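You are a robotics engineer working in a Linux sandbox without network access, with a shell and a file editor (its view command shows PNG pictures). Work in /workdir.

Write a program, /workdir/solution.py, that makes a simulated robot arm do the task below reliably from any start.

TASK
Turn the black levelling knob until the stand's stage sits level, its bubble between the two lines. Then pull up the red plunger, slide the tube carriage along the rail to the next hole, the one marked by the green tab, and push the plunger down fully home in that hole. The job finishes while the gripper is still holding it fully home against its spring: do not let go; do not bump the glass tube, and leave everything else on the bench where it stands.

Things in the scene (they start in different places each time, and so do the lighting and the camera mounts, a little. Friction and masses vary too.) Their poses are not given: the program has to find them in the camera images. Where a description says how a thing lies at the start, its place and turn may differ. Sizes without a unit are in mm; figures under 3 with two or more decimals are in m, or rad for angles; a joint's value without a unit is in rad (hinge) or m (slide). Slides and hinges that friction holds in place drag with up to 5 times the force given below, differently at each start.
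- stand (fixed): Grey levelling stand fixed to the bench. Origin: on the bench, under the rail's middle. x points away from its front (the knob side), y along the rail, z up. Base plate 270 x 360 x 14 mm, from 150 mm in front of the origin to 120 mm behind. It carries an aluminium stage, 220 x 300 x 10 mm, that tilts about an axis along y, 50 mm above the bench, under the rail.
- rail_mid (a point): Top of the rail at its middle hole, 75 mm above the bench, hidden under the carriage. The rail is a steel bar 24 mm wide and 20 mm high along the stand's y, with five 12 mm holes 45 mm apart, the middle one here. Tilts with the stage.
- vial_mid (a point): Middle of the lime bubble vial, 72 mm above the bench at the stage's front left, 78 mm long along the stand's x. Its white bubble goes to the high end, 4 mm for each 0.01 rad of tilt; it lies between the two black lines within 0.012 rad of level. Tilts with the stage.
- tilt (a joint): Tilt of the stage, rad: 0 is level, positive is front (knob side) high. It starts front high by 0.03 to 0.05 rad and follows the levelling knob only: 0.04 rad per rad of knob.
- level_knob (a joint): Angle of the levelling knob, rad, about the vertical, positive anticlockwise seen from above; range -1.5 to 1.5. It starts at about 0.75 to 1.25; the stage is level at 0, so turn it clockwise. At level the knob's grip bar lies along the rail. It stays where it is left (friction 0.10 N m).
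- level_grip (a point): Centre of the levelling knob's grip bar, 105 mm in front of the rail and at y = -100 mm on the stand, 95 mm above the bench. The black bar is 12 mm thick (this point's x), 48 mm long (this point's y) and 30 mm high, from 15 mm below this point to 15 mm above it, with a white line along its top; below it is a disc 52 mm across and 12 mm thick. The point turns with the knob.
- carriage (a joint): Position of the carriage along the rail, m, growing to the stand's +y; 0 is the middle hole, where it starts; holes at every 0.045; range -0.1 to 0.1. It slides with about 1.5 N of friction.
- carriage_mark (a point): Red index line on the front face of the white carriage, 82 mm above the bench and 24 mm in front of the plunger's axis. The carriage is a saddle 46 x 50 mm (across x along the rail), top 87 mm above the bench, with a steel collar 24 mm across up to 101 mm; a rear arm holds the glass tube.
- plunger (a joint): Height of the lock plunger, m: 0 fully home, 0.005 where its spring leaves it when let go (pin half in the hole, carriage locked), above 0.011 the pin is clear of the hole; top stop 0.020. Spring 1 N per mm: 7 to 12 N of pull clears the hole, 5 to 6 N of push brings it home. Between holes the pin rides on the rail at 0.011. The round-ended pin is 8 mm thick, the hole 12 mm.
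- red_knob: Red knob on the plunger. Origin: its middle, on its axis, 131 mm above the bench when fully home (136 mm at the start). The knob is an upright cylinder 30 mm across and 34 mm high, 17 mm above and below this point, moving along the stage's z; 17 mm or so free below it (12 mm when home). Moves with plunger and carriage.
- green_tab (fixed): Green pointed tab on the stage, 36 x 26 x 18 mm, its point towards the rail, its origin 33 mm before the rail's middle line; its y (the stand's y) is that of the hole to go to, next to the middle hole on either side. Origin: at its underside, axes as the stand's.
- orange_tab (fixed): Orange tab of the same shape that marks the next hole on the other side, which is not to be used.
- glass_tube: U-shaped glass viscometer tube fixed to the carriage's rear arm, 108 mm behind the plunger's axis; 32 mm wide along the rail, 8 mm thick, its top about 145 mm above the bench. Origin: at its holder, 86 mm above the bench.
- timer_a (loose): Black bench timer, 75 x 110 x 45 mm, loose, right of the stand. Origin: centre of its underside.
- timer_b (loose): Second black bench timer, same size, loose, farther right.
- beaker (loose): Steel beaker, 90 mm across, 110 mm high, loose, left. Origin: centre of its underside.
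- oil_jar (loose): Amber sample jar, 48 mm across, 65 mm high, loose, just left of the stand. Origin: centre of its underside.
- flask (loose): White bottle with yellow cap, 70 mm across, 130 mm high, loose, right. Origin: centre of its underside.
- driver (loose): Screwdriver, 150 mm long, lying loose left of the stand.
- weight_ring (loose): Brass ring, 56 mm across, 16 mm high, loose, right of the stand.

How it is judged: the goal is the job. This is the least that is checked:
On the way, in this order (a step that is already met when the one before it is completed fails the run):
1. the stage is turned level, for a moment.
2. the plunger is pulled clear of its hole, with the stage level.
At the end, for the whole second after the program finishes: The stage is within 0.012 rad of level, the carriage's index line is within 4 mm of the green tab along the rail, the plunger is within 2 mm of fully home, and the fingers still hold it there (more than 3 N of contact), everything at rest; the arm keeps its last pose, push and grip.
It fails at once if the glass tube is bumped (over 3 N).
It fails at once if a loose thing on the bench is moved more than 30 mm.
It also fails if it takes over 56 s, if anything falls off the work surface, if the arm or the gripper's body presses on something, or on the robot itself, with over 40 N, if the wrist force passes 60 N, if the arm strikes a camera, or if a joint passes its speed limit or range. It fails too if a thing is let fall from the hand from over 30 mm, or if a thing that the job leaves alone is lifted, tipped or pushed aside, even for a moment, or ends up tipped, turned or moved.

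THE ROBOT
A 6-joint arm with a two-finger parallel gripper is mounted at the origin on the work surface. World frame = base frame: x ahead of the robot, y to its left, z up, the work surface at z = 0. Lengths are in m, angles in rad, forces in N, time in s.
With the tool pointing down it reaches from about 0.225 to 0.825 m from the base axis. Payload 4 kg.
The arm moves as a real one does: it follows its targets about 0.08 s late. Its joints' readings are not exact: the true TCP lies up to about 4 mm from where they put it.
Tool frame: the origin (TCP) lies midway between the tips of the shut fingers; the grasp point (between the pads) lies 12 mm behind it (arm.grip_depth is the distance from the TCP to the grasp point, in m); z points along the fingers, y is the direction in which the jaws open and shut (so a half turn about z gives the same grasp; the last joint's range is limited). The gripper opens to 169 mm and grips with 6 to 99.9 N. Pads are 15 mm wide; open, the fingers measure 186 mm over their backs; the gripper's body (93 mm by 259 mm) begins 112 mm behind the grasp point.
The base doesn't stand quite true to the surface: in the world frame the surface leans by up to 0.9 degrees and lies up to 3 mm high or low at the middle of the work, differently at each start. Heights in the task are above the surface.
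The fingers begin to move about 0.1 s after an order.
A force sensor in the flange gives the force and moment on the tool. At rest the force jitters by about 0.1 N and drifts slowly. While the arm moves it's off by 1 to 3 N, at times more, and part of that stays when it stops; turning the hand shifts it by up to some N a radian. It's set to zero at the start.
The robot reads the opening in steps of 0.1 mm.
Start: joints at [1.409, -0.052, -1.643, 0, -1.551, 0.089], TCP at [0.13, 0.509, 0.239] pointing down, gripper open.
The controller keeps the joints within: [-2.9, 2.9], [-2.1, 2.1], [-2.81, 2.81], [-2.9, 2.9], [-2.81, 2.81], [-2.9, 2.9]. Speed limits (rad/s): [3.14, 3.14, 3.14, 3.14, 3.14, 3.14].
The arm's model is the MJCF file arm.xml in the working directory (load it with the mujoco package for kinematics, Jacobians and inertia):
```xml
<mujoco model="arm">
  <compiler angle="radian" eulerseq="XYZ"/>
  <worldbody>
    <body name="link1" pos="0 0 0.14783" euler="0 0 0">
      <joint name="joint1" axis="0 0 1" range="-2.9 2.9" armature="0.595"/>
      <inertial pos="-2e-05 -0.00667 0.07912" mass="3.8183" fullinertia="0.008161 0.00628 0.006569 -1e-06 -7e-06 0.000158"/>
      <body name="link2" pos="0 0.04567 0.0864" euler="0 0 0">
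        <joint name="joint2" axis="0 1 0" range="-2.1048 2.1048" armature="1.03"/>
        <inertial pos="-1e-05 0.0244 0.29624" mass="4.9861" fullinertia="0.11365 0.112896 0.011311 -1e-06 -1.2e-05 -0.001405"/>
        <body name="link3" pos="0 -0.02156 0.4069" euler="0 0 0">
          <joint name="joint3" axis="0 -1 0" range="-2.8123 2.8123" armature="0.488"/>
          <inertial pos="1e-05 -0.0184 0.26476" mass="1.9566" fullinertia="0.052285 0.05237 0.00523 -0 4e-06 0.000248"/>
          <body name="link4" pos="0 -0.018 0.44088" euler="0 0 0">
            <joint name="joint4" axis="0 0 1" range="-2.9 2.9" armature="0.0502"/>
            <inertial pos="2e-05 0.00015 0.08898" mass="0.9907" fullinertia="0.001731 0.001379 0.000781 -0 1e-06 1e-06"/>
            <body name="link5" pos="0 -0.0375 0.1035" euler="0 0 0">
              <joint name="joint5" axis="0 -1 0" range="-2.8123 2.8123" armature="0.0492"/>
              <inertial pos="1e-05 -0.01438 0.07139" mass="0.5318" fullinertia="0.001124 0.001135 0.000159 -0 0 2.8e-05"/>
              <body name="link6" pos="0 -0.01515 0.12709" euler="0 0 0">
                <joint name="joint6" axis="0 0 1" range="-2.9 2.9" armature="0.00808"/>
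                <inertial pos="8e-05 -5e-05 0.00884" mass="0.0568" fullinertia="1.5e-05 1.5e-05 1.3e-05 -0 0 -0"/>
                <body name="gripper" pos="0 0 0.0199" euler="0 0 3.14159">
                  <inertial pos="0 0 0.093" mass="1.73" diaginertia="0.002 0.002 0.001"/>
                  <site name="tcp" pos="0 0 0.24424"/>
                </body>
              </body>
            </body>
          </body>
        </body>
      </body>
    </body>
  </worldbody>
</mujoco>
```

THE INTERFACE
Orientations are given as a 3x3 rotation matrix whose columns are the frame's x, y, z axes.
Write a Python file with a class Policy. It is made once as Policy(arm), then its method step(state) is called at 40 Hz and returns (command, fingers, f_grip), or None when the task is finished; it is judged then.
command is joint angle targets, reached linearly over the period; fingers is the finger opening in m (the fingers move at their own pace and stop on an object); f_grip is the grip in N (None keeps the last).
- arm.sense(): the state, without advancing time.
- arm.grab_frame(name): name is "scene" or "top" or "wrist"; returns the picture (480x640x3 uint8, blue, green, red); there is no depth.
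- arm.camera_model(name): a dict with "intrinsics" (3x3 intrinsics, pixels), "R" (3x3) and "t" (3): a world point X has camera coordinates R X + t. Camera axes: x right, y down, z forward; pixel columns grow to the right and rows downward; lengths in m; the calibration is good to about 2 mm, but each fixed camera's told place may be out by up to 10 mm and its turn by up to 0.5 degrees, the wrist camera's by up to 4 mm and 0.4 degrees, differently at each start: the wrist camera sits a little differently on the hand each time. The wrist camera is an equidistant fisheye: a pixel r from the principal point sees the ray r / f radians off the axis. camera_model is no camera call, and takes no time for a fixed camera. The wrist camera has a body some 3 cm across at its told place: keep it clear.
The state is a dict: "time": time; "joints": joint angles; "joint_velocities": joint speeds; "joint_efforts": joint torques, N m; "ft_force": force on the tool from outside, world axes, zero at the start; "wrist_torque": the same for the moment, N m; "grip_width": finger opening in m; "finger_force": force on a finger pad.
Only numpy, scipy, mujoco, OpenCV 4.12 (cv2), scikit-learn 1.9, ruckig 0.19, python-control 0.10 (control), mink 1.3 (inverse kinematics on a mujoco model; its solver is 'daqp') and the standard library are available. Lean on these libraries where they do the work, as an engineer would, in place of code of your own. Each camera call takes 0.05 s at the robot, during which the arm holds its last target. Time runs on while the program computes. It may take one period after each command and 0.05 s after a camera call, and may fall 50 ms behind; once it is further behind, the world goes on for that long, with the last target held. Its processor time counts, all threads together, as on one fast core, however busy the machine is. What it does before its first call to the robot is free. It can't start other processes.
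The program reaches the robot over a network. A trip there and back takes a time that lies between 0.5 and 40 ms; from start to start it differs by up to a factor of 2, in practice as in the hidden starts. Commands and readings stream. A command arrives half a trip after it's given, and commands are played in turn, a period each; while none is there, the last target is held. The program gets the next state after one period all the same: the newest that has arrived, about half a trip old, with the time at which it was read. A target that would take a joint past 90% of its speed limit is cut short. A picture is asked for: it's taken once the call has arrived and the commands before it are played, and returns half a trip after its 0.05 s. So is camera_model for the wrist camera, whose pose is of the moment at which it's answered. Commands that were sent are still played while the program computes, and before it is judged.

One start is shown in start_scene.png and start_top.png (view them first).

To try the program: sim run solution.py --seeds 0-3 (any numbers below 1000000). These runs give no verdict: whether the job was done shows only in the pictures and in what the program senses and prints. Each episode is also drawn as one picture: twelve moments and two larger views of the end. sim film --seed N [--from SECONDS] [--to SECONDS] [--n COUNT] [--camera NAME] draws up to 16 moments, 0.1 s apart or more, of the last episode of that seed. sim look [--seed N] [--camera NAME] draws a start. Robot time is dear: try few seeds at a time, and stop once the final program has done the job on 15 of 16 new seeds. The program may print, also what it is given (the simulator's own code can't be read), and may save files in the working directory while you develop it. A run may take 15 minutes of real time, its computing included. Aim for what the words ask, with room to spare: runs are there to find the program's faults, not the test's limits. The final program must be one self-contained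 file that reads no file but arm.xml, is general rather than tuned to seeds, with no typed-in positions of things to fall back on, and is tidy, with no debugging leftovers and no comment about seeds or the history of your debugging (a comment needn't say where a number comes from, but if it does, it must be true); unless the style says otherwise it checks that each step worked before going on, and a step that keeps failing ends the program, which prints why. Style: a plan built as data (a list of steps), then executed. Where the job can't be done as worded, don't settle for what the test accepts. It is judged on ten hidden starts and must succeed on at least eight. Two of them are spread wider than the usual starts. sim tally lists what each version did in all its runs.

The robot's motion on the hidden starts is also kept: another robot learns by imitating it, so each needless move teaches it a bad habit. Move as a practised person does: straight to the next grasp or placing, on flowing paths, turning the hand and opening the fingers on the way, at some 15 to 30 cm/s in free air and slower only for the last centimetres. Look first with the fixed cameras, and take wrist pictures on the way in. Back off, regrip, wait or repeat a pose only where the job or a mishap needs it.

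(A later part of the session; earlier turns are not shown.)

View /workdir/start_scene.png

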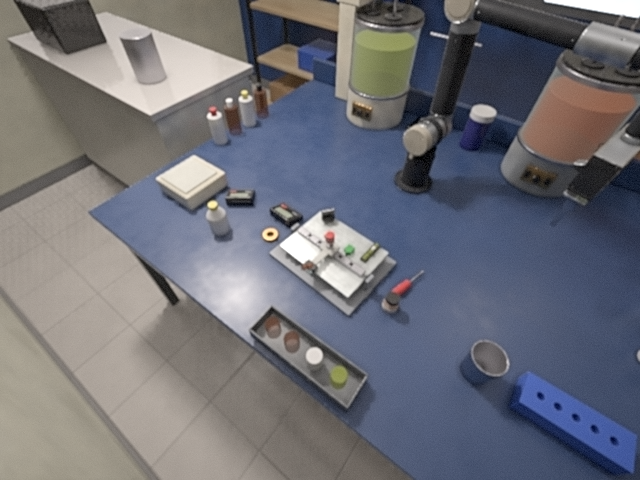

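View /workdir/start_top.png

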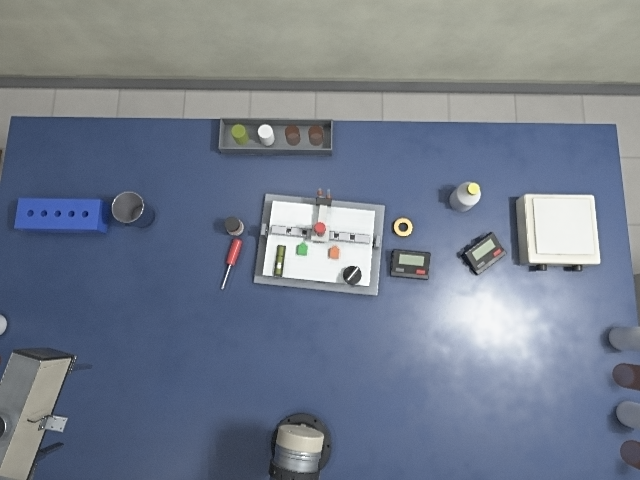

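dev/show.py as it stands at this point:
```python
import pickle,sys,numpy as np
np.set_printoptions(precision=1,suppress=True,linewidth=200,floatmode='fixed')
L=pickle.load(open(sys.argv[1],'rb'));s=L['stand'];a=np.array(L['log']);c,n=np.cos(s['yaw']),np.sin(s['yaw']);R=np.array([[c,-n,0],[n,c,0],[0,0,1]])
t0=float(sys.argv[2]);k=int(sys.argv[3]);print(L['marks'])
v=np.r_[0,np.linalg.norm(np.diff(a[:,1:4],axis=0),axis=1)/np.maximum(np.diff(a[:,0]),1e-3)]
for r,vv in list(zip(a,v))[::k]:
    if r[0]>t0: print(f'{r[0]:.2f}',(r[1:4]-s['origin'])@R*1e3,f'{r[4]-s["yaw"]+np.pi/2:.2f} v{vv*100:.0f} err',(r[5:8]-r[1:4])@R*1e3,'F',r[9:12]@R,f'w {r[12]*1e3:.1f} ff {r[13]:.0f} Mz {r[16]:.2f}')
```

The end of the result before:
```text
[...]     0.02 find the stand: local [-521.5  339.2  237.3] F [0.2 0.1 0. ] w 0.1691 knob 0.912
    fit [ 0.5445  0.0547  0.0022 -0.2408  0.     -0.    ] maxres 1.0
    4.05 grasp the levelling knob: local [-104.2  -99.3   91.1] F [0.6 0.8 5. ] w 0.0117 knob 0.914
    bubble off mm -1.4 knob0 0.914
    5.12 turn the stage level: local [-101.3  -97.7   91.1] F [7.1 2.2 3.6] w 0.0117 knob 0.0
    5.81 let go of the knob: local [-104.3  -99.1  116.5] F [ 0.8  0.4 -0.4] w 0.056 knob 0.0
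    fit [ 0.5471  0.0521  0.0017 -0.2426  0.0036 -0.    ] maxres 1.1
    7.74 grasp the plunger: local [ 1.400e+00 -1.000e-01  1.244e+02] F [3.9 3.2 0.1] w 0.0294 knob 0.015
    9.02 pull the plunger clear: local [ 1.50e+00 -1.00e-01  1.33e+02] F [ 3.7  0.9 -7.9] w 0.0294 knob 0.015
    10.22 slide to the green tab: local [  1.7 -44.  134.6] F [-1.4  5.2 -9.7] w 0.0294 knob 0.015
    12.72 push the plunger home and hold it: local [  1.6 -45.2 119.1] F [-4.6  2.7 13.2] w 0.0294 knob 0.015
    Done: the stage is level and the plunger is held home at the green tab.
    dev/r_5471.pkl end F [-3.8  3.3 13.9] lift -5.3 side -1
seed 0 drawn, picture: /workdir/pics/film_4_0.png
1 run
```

```bash
cd /workdir; python dev/show.py dev/r_5471.pkl 1.9 3
```

View /workdir/pics/film_4_0.png

```text
[('find the stand', 0.0167), ('grasp the levelling knob', 0.0167), ('turn the stage level', 4.05), ('let go of the knob', 5.125), ('grasp the plunger', 5.8083), ('pull the plunger clear', 7.7417), ('slide to the green tab', 9.0167), ('push the plunger home and hold it', 10.2167)]
1.98 [-230.5   42.2  200.7] 1.61 v28 err [ 23.7 -25.4  -4.0] F [ 8.0 -7.0  0.6] w 56.0 ff 0 Mz -0.09
2.05 [-216.5   26.7  198.1] 1.53 v28 err [ 24.1 -25.1  -3.2] F [ 9.0 -6.7  0.5] w 56.0 ff 0 Mz -0.10
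2.12 [-202.9   10.9  195.1] 1.45 v28 err [ 24.9 -24.5  -2.0] F [ 6.6 -7.7 -0.5] w 56.0 ff 0 Mz -0.10
2.20 [-188.7   -4.3  193.0] 1.37 v28 err [ 25.0 -24.5  -1.7] F [ 6.1 -8.5 -0.1] w 56.0 ff 0 Mz -0.09
2.27 [-174.3  -19.3  191.2] 1.30 v28 err [ 25.1 -24.6  -1.7] F [ 7.6 -8.0  0.4] w 56.0 ff 0 Mz -0.10
2.35 [-159.9  -34.4  189.4] 1.22 v28 err [ 25.0 -24.8  -1.7] F [ 7.5 -9.5 -0.5] w 56.0 ff 0 Mz -0.11
2.42 [-145.5  -49.4  187.6] 1.14 v28 err [ 24.2 -24.0  -1.6] F [ 7.0 -9.8 -0.7] w 56.0 ff 0 Mz -0.11
2.50 [-131.4  -64.4  185.9] 1.07 v27 err [ 20.8 -20.3  -1.2] F [  6.8 -10.5  -0.4] w 56.0 ff 0 Mz -0.12
2.58 [-118.6  -78.8  184.3] 1.00 v23 err [ 15.2 -13.5  -0.5] F [  7.2 -12.1   0.2] w 56.0 ff 0 Mz -0.12
2.73 [-105.6  -92.7  182.6] 0.93 v4 err [ 5.5 -3.2  0.5] F [  6.6 -11.6  -1.4] w 56.0 ff 0 Mz -0.13
2.80 [-104.1  -94.0  182.8] 0.92 v3 err [ 4.6 -2.7 -1.7] F [  6.5 -11.3  -0.2] w 56.0 ff 0 Mz -0.12
2.88 [-101.0  -96.1  182.1] 0.91 v6 err [ 1.1 -0.7 -5.8] F [  6.7 -12.3  -0.4] w 56.0 ff 0 Mz -0.12
2.95 [-98.3 -96.4 180.8] 0.91 v4 err [ -2.4  -0.5 -12.4] F [  7.1 -11.1   2.2] w 56.0 ff 0 Mz -0.13
3.02 [-98.5 -96.0 175.2] 0.91 v10 err [ -3.2  -1.1 -17.4] F [  7.0 -12.2   2.0] w 56.0 ff 0 Mz -0.12
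3.10 [-99.8 -95.7 165.5] 0.91 v14 err [ -3.0  -1.6 -19.6] F [  7.0 -10.8   1.4] w 56.0 ff 0 Mz -0.13
3.17 [-101.3  -96.4  153.7] 0.91 v17 err [ -2.6  -1.1 -19.7] F [  6.4 -12.3   0.1] w 56.0 ff 0 Mz -0.12
3.25 [-102.9  -96.9  141.2] 0.91 v17 err [ -2.2  -0.8 -19.1] F [  6.8 -12.0   0.6] w 56.0 ff 0 Mz -0.13
3.33 [-104.2  -97.1  128.9] 0.91 v16 err [ -1.9  -0.8 -18.2] F [0.5 0.7 0.3] w 56.0 ff 0 Mz -0.13
3.40 [-105.4  -97.6  117.1] 0.91 v16 err [ -1.6  -0.5 -15.6] F [-0.5 -0.2  0.7] w 56.0 ff 0 Mz -0.12
3.48 [-106.6  -97.9  106.5] 0.91 v13 err [ -1.0  -0.3 -11.1] F [-0.1  0.5 -0.3] w 56.0 ff 0 Mz -0.12
3.55 [-107.5  -98.2   98.5] 0.92 v9 err [-0.4 -0.0 -6.2] F [ 0.0  0.0 -0.8] w 56.0 ff 0 Mz -0.13
3.62 [-107.9  -98.4   93.7] 0.92 v5 err [ 0.0  0.1 -2.2] F [-0.1 -0.3 -1.0] w 56.0 ff 0 Mz -0.13
3.70 [-108.0  -98.4   91.8] 0.92 v1 err [ 0.1  0.1 -0.3] F [0.1 0.1 0.5] w 56.0 ff 0 Mz -0.13
3.77 [-107.8  -98.3   91.6] 0.92 v0 err [-0.1  0.1 -0.1] F [0.2 0.0 1.1] w 56.0 ff 0 Mz -0.13
3.85 [-107.7  -98.3   91.6] 0.92 v0 err [-0.2  0.1 -0.1] F [ 0.1 -0.0  1.1] w 45.8 ff 0 Mz -0.12
3.92 [-107.7  -98.3   91.6] 0.92 v0 err [-0.2  0.1 -0.1] F [ 0.1 -0.0  0.9] w 28.6 ff 0 Mz -0.13
4.00 [-107.1  -97.5   91.7] 0.91 v4 err [-0.8 -0.6 -0.2] F [ 7.7  7.7 -0.0] w 11.9 ff 11 Mz -0.36
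4.08 [-107.2  -97.6   91.6] 0.91 v0 err [-0.7 -0.6 -0.1] F [0.4 1.2 5.4] w 11.7 ff 70 Mz -0.21
4.15 [-107.2  -97.5   91.6] 0.91 v0 err [-0.7 -0.6 -0.1] F [0.4 1.1 4.5] w 11.7 ff 70 Mz -0.22
4.22 [-107.2  -97.5   91.6] 0.91 v0 err [-0.7 -0.6 -0.1] F [1.1 0.7 4.4] w 11.7 ff 70 Mz -0.13
4.30 [-107.1  -97.5   91.6] 0.90 v0 err [-0.7 -0.6 -0.1] F [1.6 1.2 3.9] w 11.7 ff 70 Mz 0.01
4.38 [-107.1  -97.4   91.7] 0.85 v0 err [-0.8 -0.7 -0.1] F [2.6 3.4 3.0] w 11.7 ff 70 Mz 0.03
4.45 [-106.9  -97.3   91.7] 0.79 v0 err [-0.8 -0.8 -0.1] F [4.4 4.7 2.1] w 11.7 ff 70 Mz 0.03
4.53 [-106.7  -97.0   91.7] 0.70 v0 err [-0.9 -0.9 -0.1] F [4.9 5.4 2.5] w 11.7 ff 70 Mz 0.04
4.60 [-106.4  -96.8   91.7] 0.61 v1 err [-1.1 -1.0 -0.1] F [5.8 5.8 3.6] w 11.7 ff 70 Mz 0.03
4.67 [-106.0  -96.6   91.6] 0.51 v1 err [-1.2 -1.1 -0.1] F [6.3 5.2 4.3] w 11.7 ff 70 Mz 0.04
4.75 [-105.7  -96.4   91.6] 0.41 v1 err [-1.3 -1.1 -0.1] F [7.0 4.4 4.4] w 11.7 ff 70 Mz 0.04
4.83 [-105.3  -96.2   91.7] 0.32 v1 err [-1.5 -1.2 -0.1] F [7.6 5.2 3.1] w 11.7 ff 70 Mz 0.04
4.90 [-105.0  -96.1   91.7] 0.22 v1 err [-1.6 -1.2 -0.1] F [8.4 4.6 3.4] w 11.7 ff 70 Mz 0.03
4.97 [-104.6  -96.0   91.7] 0.14 v0 err [-1.6 -1.2 -0.1] F [8.4 3.7 2.8] w 11.7 ff 70 Mz 0.03
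5.05 [-104.4  -96.0   91.7] 0.07 v0 err [-1.6 -1.2 -0.1] F [8.6 3.2 3.3] w 11.7 ff 70 Mz 0.02
5.12 [-104.2  -95.9   91.6] 0.03 v0 err [-1.6 -1.1 -0.1] F [7.1 2.2 3.6] w 11.7 ff 70 Mz 0.01
5.28 [-104.1  -95.9   91.6] 0.01 v0 err [-1.7 -1.2 -0.1] F [6.1 1.5 5.7] w 11.7 ff 70 Mz -0.01
5.36 [-104.5  -96.0   91.5] 0.01 v2 err [-1.3 -1.0  0.1] F [1.1 1.2 3.5] w 13.5 ff 0 Mz -0.14
5.43 [-107.7  -97.1   91.1] 0.01 v2 err [1.9 0.0 0.6] F [-0.6 -0.6  0.2] w 27.3 ff 0 Mz -0.14
5.51 [-107.1  -96.9   91.0] 0.00 v1 err [ 1.3 -0.2  2.7] F [ 0.2 -0.3  0.8] w 45.2 ff 0 Mz -0.13
5.58 [-106.6  -96.9   91.1] 0.00 v1 err [ 0.8 -0.1  9.2] F [ 0.8 -0.2  0.3] w 53.8 ff 0 Mz -0.14
5.66 [-108.0  -97.4   93.6] 0.00 v6 err [ 2.2  0.3 18.7] F [ 0.5 -0.1 -1.4] w 55.5 ff 0 Mz -0.13
5.73 [-108.2  -97.5  102.6] 0.00 v15 err [ 2.4  0.4 26.1] F [ 0.7 -0.5 -0.1] w 55.9 ff 0 Mz -0.14
5.81 [-107.3  -97.3  117.1] 0.00 v21 err [ 1.5  0.2 29.6] F [ 0.8  0.4 -0.4] w 56.0 ff 0 Mz -0.13
5.88 [-106.8  -97.2  134.5] 0.00 v24 err [ 1.8  0.9 28.8] F [ 0.5 -1.1  1.3] w 56.0 ff 0 Mz -0.13
5.96 [-106.2  -97.1  152.3] 0.00 v23 err [ 4.7  4.1 23.5] F [ 0.5 -0.4  1.6] w 56.0 ff 0 Mz -0.13
6.03 [-105.0  -96.1  167.9] 0.00 v20 err [10.9 10.3 15.0] F [-1.2 -1.0  2.0] w 56.0 ff 0 Mz -0.13
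6.11 [-99.2 -92.4 179.1] -0.00 v17 err [16.3 17.5  6.2] F [-0.9 -2.8  2.9] w 56.0 ff 0 Mz -0.14
6.18 [-90.0 -83.8 184.6] -0.00 v20 err [21.4 22.5  0.9] F [-1.1 -1.7  2.6] w 56.0 ff 0 Mz -0.14
6.26 [-78.5 -72.2 186.1] -0.00 v24 err [24.9 25.5 -0.5] F [-1.7 -2.0  1.5] w 56.0 ff 0 Mz -0.14
6.33 [-64.1 -58.4 186.0] -0.00 v27 err [25.6 26.2 -0.4] F [-0.6 -1.4  1.5] w 56.0 ff 0 Mz -0.13
6.41 [-49.0 -43.8 185.8] -0.00 v28 err [24.4 25.1 -0.2] F [-0.4 -0.7  0.8] w 56.0 ff 0 Mz -0.14
6.48 [-33.3 -28.7 185.6] -0.00 v30 err [19.5 20.5 -0.1] F [2.6 0.0 0.1] w 56.0 ff 0 Mz -0.14
6.56 [-20.8 -15.6 185.5] -0.00 v22 err [14.0 14.0  0.1] F [-0.1 -0.3  0.5] w 56.0 ff 0 Mz -0.14
6.72 [ -9.3  -4.4 185.2] 0.00 v2 err [ 5.7  5.8 -0.3] F [-0.2 -0.8  0.9] w 56.0 ff 0 Mz -0.14
6.79 [ -6.3  -1.6 185.3] 0.00 v8 err [ 3.3  3.4 -3.2] F [-0.4 -0.7  1.2] w 56.0 ff 0 Mz -0.14
6.87 [ -3.3   0.9 184.1] 0.00 v3 err [ 0.7  0.8 -7.8] F [0.2 0.1 1.9] w 56.0 ff 0 Mz -0.14
6.94 [ -1.7   1.7 181.7] 0.00 v5 err [ -0.4  -0.3 -14.2] F [-0.0 -0.5  3.2] w 56.0 ff 0 Mz -0.14
7.02 [ -0.7   2.2 175.0] 0.00 v11 err [ -1.0  -1.1 -18.3] F [ 0.2 -0.4  2.4] w 56.0 ff 0 Mz -0.14
7.09 [ -0.7   2.1 164.7] 0.00 v15 err [ -0.4  -1.4 -19.0] F [-0.4  0.4 -0.1] w 56.0 ff 0 Mz -0.14
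7.17 [ -0.7   1.6 153.0] 0.00 v16 err [  0.2  -1.2 -16.8] F [ 0.4  0.9 -0.0] w 56.0 ff 0 Mz -0.14
7.24 [ -0.7   1.1 141.8] 0.00 v14 err [  0.5  -1.0 -12.5] F [ 0.9  0.4 -2.5] w 56.0 ff 0 Mz -0.13
7.32 [ -0.6   0.6 132.9] 0.00 v11 err [ 0.6 -0.6 -7.2] F [ 0.6 -0.1 -2.0] w 56.0 ff 0 Mz -0.14
7.39 [ -0.5   0.3 127.3] 0.00 v6 err [ 0.5 -0.3 -2.7] F [ 0.3 -0.0 -1.4] w 56.0 ff 0 Mz -0.14
7.47 [ -0.2   0.1 124.8] 0.00 v2 err [ 0.3 -0.1 -0.3] F [ 0.8 -0.1  0.2] w 56.0 ff 0 Mz -0.14
7.54 [  0.0   0.1 124.5] 0.00 v0 err [ 0.0 -0.1  0.0] F [0.7 1.0 1.2] w 56.0 ff 0 Mz -0.13
7.62 [  0.1   0.1 124.5] 0.00 v0 err [-0.1 -0.1  0.0] F [0.7 0.6 1.2] w 45.8 ff 0 Mz -0.13
7.69 [  1.5   0.0 124.6] 0.00 v6 err [-1.3 -0.0 -0.1] F [15.9  2.4 -0.5] w 29.8 ff 16 Mz -0.14
7.77 [  1.5  -0.0 124.5] 0.00 v1 err [-1.2  0.0  0.0] F [4.7 2.1 1.7] w 29.4 ff 45 Mz -0.14
7.84 [  1.5  -0.0 124.5] 0.00 v0 err [-1.0  0.0  0.6] F [4.2 2.1 1.1] w 29.4 ff 45 Mz -0.13
7.92 [  1.4  -0.0 124.5] 0.00 v0 err [-0.9  0.0  2.2] F [4.3 2.1 1.0] w 29.4 ff 45 Mz -0.13
7.99 [  1.4  -0.0 124.7] 0.00 v1 err [-0.7  0.0  4.4] F [ 6.3  1.6 -0.2] w 29.4 ff 45 Mz -0.13
8.07 [  1.4  -0.0 126.0] 0.00 v2 err [-0.5  0.0  5.8] F [ 6.3  2.2 -1.1] w 29.4 ff 45 Mz -0.13
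8.14 [  1.4  -0.1 127.7] 0.00 v2 err [-0.3  0.1  6.1] F [ 6.3  1.9 -2.6] w 29.4 ff 45 Mz -0.12
8.22 [  1.4  -0.1 129.4] 0.00 v2 err [-0.2  0.1  5.4] F [ 6.2  1.8 -4.1] w 29.4 ff 45 Mz -0.13
8.29 [  1.4  -0.1 130.5] 0.00 v1 err [0.0 0.1 4.4] F [ 6.4  1.8 -5.4] w 29.4 ff 45 Mz -0.12
8.37 [  1.4  -0.1 130.9] 0.00 v0 err [0.2 0.1 4.0] F [ 6.3  1.4 -5.9] w 29.4 ff 45 Mz -0.12
8.44 [  1.4  -0.1 131.1] 0.00 v0 err [0.3 0.1 3.8] F [ 5.6  1.8 -6.0] w 29.4 ff 45 Mz -0.14
8.52 [  1.4  -0.1 131.2] 0.00 v0 err [0.5 0.1 3.7] F [ 5.6  1.7 -6.4] w 29.4 ff 45 Mz -0.14
8.59 [  1.5  -0.1 131.4] 0.00 v0 err [0.6 0.1 3.5] F [ 5.6  1.7 -6.4] w 29.4 ff 45 Mz -0.13
8.67 [  1.5  -0.1 131.5] 0.00 v0 err [0.8 0.1 3.4] F [ 5.3  1.3 -6.6] w 29.4 ff 45 Mz -0.14
8.74 [  1.5  -0.1 131.6] 0.00 v0 err [0.9 0.1 3.3] F [ 5.0  1.3 -6.4] w 29.4 ff 45 Mz -0.14
8.82 [  1.5  -0.1 131.7] 0.00 v0 err [1.0 0.1 3.2] F [ 4.8  1.6 -7.3] w 29.4 ff 45 Mz -0.13
8.89 [  1.5  -0.1 132.2] 0.00 v1 err [1.1 0.1 2.7] F [ 4.6  1.4 -7.1] w 29.4 ff 45 Mz -0.14
8.97 [  1.5  -0.1 132.7] 0.00 v1 err [1.2 0.1 2.2] F [ 4.0  0.8 -7.6] w 29.4 ff 45 Mz -0.13
9.04 [  1.5  -0.1 133.2] 0.00 v1 err [1.3 0.0 1.7] F [ 3.5  0.8 -8.1] w 29.4 ff 45 Mz -0.14
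9.12 [  1.6  -0.1 133.5] 0.00 v0 err [ 1.3 -0.5  1.4] F [ 3.0  0.3 -8.8] w 29.4 ff 45 Mz -0.14
9.19 [  1.6  -0.1 133.7] 0.00 v0 err [ 1.3 -2.1  1.2] F [ 2.6  0.3 -8.5] w 29.4 ff 45 Mz -0.15
9.27 [  1.6  -0.3 133.7] 0.00 v0 err [ 1.3 -5.0  1.2] F [ 1.6  5.2 -7.9] w 29.4 ff 45 Mz -0.15
9.34 [  1.7  -1.6 133.7] 0.00 v3 err [ 1.2 -8.0  1.2] F [-0.5  6.1 -9.3] w 29.4 ff 45 Mz -0.14
9.42 [  1.8  -4.6 134.4] 0.00 v5 err [  1.1 -10.0   0.5] F [-2.3  5.8 -9.1] w 29.4 ff 45 Mz -0.15
9.49 [  1.8  -9.1 134.4] 0.00 v6 err [  1.1 -10.8   0.5] F [-2.5  5.9 -9.4] w 29.4 ff 45 Mz -0.14
9.57 [  1.8 -14.2 134.4] 0.00 v7 err [  1.1 -10.9   0.5] F [-2.2  5.6 -9.0] w 29.4 ff 45 Mz -0.14
9.64 [  1.8 -19.5 134.4] 0.00 v7 err [  1.1 -10.9   0.5] F [-1.1  5.0 -9.1] w 29.4 ff 45 Mz -0.14
9.72 [  1.8 -24.8 134.4] 0.00 v7 err [  1.0 -10.7   0.5] F [-2.3  5.4 -9.8] w 29.4 ff 45 Mz -0.14
9.79 [  1.8 -30.0 134.4] 0.00 v7 err [ 1.0 -9.8  0.5] F [-2.4  5.8 -9.4] w 29.4 ff 45 Mz -0.14
9.87 [  1.7 -34.8 134.4] 0.00 v6 err [ 1.0 -8.0  0.5] F [-2.2  5.1 -9.8] w 29.4 ff 45 Mz -0.14
9.94 [  1.7 -38.7 134.4] 0.00 v5 err [ 1.0 -5.8  0.5] F [-1.7  5.3 -9.6] w 29.4 ff 45 Mz -0.14
10.02 [  1.7 -41.4 134.5] 0.00 v3 err [ 1.1 -3.6  0.4] F [-1.0  4.7 -9.9] w 29.4 ff 45 Mz -0.14
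10.09 [  1.7 -42.9 134.6] 0.00 v1 err [ 1.0 -2.2  0.3] F [-0.7  5.3 -9.4] w 29.4 ff 45 Mz -0.14
10.17 [  1.7 -43.7 134.6] 0.00 v1 err [ 1.0 -1.5  0.3] F [-1.3  5.6 -9.5] w 29.4 ff 45 Mz -0.13
10.24 [  1.7 -44.1 134.6] 0.00 v0 err [ 1.0 -1.0  0.3] F [-1.4  5.3 -9.4] w 29.4 ff 45 Mz -0.13
10.32 [  1.7 -44.4 134.6] 0.00 v0 err [ 1.0 -0.7 -0.2] F [-1.7  4.9 -9.6] w 29.4 ff 45 Mz -0.13
10.39 [  1.7 -44.6 134.5] 0.00 v0 err [ 1.0 -0.5 -1.8] F [-1.7  5.3 -9.4] w 29.4 ff 45 Mz -0.14
10.47 [  1.7 -44.8 133.9] 0.00 v1 err [ 1.0 -0.3 -4.0] F [-1.3  5.8 -8.0] w 29.4 ff 45 Mz -0.14
10.54 [  1.7 -45.1 132.5] 0.00 v2 err [ 1.1 -0.1 -6.0] F [-1.4  5.1 -6.5] w 29.4 ff 45 Mz -0.14
10.62 [  1.7 -45.1 130.3] 0.00 v3 err [ 1.0  0.0 -7.1] F [-2.7  4.7 -4.1] w 29.4 ff 45 Mz -0.14
10.69 [  1.7 -45.1 127.6] 0.00 v4 err [ 1.0  0.0 -6.9] F [-3.0  4.9 -1.5] w 29.4 ff 45 Mz -0.14
10.77 [  1.7 -45.1 125.3] 0.00 v3 err [ 1.0  0.0 -5.7] F [-4.4  4.6  0.5] w 29.4 ff 45 Mz -0.15
10.84 [  1.7 -45.1 123.9] 0.00 v1 err [ 1.0  0.0 -4.5] F [-4.4  4.7  1.6] w 29.4 ff 45 Mz -0.15
10.92 [  1.7 -45.1 123.4] 0.00 v0 err [ 0.9  0.1 -4.3] F [-4.6  4.8  2.3] w 29.4 ff 45 Mz -0.15
10.99 [  1.7 -45.1 123.3] 0.00 v0 err [ 0.8  0.2 -4.6] F [-5.1  5.0  2.3] w 29.4 ff 45 Mz -0.14
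11.07 [  1.7 -45.1 123.0] 0.00 v0 err [ 0.7  0.4 -4.7] F [-4.8  5.0  2.5] w 29.4 ff 45 Mz -0.15
11.14 [  1.7 -45.2 122.7] 0.00 v0 err [ 0.6  0.6 -4.8] F [-5.3  4.3  3.0] w 29.4 ff 45 Mz -0.15
11.22 [  1.7 -45.2 122.4] 0.00 v0 err [ 0.5  0.8 -4.9] F [-5.3  4.8  2.4] w 29.4 ff 45 Mz -0.15
11.29 [  1.7 -45.3 122.1] -0.00 v0 err [ 0.4  0.9 -4.9] F [-5.1  4.4  3.1] w 29.4 ff 45 Mz -0.14
11.37 [  1.7 -45.3 121.8] -0.00 v0 err [ 0.2  1.1 -5.0] F [-5.2  4.4  3.7] w 29.4 ff 45 Mz -0.14
11.44 [  1.7 -45.3 121.5] -0.00 v0 err [ 0.1  1.2 -5.0] F [-4.8  4.4  3.6] w 29.4 ff 45 Mz -0.15
11.52 [  1.7 -45.3 121.2] -0.00 v0 err [ 0.0  1.4 -5.1] F [-4.7  4.6  4.2] w 29.4 ff 45 Mz -0.15
11.59 [  1.7 -45.3 120.9] -0.00 v0 err [-0.1  1.5 -5.1] F [-4.6  4.7  4.8] w 29.4 ff 45 Mz -0.14
11.67 [  1.7 -45.3 120.7] -0.00 v0 err [-0.2  1.6 -5.2] F [-4.5  4.0  4.9] w 29.4 ff 45 Mz -0.15
11.74 [  1.7 -45.3 120.4] -0.00 v0 err [-0.3  1.7 -5.2] F [-4.0  3.9  5.0] w 29.4 ff 45 Mz -0.14
11.82 [  1.7 -45.3 120.2] -0.00 v0 err [-0.3  1.8 -5.3] F [-3.8  3.8  5.0] w 29.4 ff 45 Mz -0.14
11.89 [  1.7 -45.3 120.0] -0.00 v0 err [-0.4  1.9 -5.3] F [-3.2  3.6  5.3] w 29.4 ff 45 Mz -0.14
11.97 [  1.6 -45.3 119.8] -0.00 v0 err [-0.5  2.0 -5.4] F [-3.7  3.9  5.5] w 29.4 ff 45 Mz -0.15
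12.04 [  1.6 -45.3 119.6] -0.00 v0 err [-0.5  2.1 -5.5] F [-3.6  3.4  5.9] w 29.4 ff 45 Mz -0.13
12.12 [  1.6 -45.3 119.4] -0.00 v0 err [-0.6  2.2 -5.6] F [-3.3  3.4  5.9] w 29.4 ff 45 Mz -0.14
12.19 [  1.6 -45.3 119.2] -0.00 v0 err [-0.6  2.2 -5.6] F [-3.5  3.2  6.2] w 29.4 ff 45 Mz -0.14
12.27 [  1.6 -45.3 119.2] 0.00 v0 err [-0.7  2.3 -5.8] F [-4.0  2.6  8.2] w 29.4 ff 45 Mz -0.14
12.34 [  1.6 -45.3 119.2] 0.00 v0 err [-0.8  2.4 -5.9] F [-4.1  2.9  9.5] w 29.4 ff 45 Mz -0.14
12.42 [  1.6 -45.3 119.1] 0.00 v0 err [-0.9  2.4 -6.0] F [-4.6  2.8 10.4] w 29.4 ff 45 Mz -0.15
12.49 [  1.6 -45.3 119.1] 0.00 v0 err [-1.0  2.5 -6.1] F [-4.4  2.9 11.9] w 29.4 ff 45 Mz -0.14
12.57 [  1.6 -45.3 119.1] 0.00 v0 err [-1.1  2.6 -6.1] F [-4.5  2.8 12.2] w 29.4 ff 45 Mz -0.14
12.64 [  1.6 -45.3 119.1] 0.00 v0 err [-1.2  2.6 -6.1] F [-4.4  2.6 13.2] w 29.4 ff 45 Mz -0.14
12.72 [  1.6 -45.2 119.1] 0.00 v0 err [-1.3  2.6 -6.1] F [-4.6  2.7 13.2] w 29.4 ff 45 Mz -0.15
12.79 [  1.6 -45.2 119.1] 0.00 v0 err [-1.3  2.6 -6.1] F [-4.3  2.7 13.9] w 29.4 ff 45 Mz -0.15
12.87 [  1.6 -45.2 119.1] 0.00 v0 err [-1.3  2.6 -6.1] F [-4.4  2.4 13.9] w 29.4 ff 45 Mz -0.15
12.94 [  1.6 -45.2 119.1] 0.00 v0 err [-1.3  2.6 -6.1] F [-4.4  2.5 13.8] w 29.4 ff 45 Mz -0.15
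13.02 [  1.6 -45.2 119.1] 0.00 v0 err [-1.3  2.6 -6.1] F [-4.1  2.7 13.9] w 29.4 ff 45 Mz -0.15
13.09 [  1.6 -45.2 119.1] 0.00 v0 err [-1.3  2.6 -6.1] F [-4.5  2.6 13.8] w 29.4 ff 45 Mz -0.15
13.17 [  1.6 -45.2 119.1] 0.00 v0 err [-1.3  2.6 -6.1] F [-4.4  2.8 14.0] w 29.4 ff 45 Mz -0.14
13.24 [  1.6 -45.2 119.1] 0.00 v0 err [-1.3  2.6 -6.1] F [-4.3  2.5 14.0] w 29.4 ff 45 Mz -0.15
13.32 [  1.6 -45.2 119.1] 0.00 v0 err [-1.3  2.6 -6.1] F [-4.1  2.3 13.8] w 29.4 ff 45 Mz -0.15
13.39 [  1.6 -45.2 119.1] 0.00 v0 err [-1.3  2.6 -6.1] F [-4.1  2.5 14.0] w 29.4 ff 45 Mz -0.15
13.47 [  1.6 -45.2 119.1] 0.00 v0 err [-1.3  2.6 -6.1] F [-4.4  2.7 13.6] w 29.4 ff 45 Mz -0.15
13.54 [  1.6 -45.2 119.1] 0.00 v0 err [-1.3  2.6 -6.1] F [-4.5  2.3 14.0] w 29.4 ff 45 Mz -0.15
13.62 [  1.6 -45.2 119.1] 0.00 v0 err [-1.3  2.6 -6.1] F [-4.3  2.6 14.0] w 29.4 ff 45 Mz -0.15
13.69 [  1.6 -45.2 119.1] 0.00 v0 err [-1.3  2.6 -6.1] F [-4.2  2.8 14.2] w 29.4 ff 45 Mz -0.15
13.77 [  1.6 -45.2 119.1] 0.00 v0 err [-1.3  2.6 -6.1] F [-4.5  2.6 14.1] w 29.4 ff 45 Mz -0.15
13.84 [  1.6 -45.2 119.1] 0.00 v0 err [-1.3  2.6 -6.1] F [-4.3  2.4 13.7] w 29.4 ff 45 Mz -0.15
13.92 [  1.6 -45.2 119.1] 0.00 v0 err [-1.3  2.6 -6.1] F [-4.6  2.5 13.8] w 29.4 ff 45 Mz -0.14
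```

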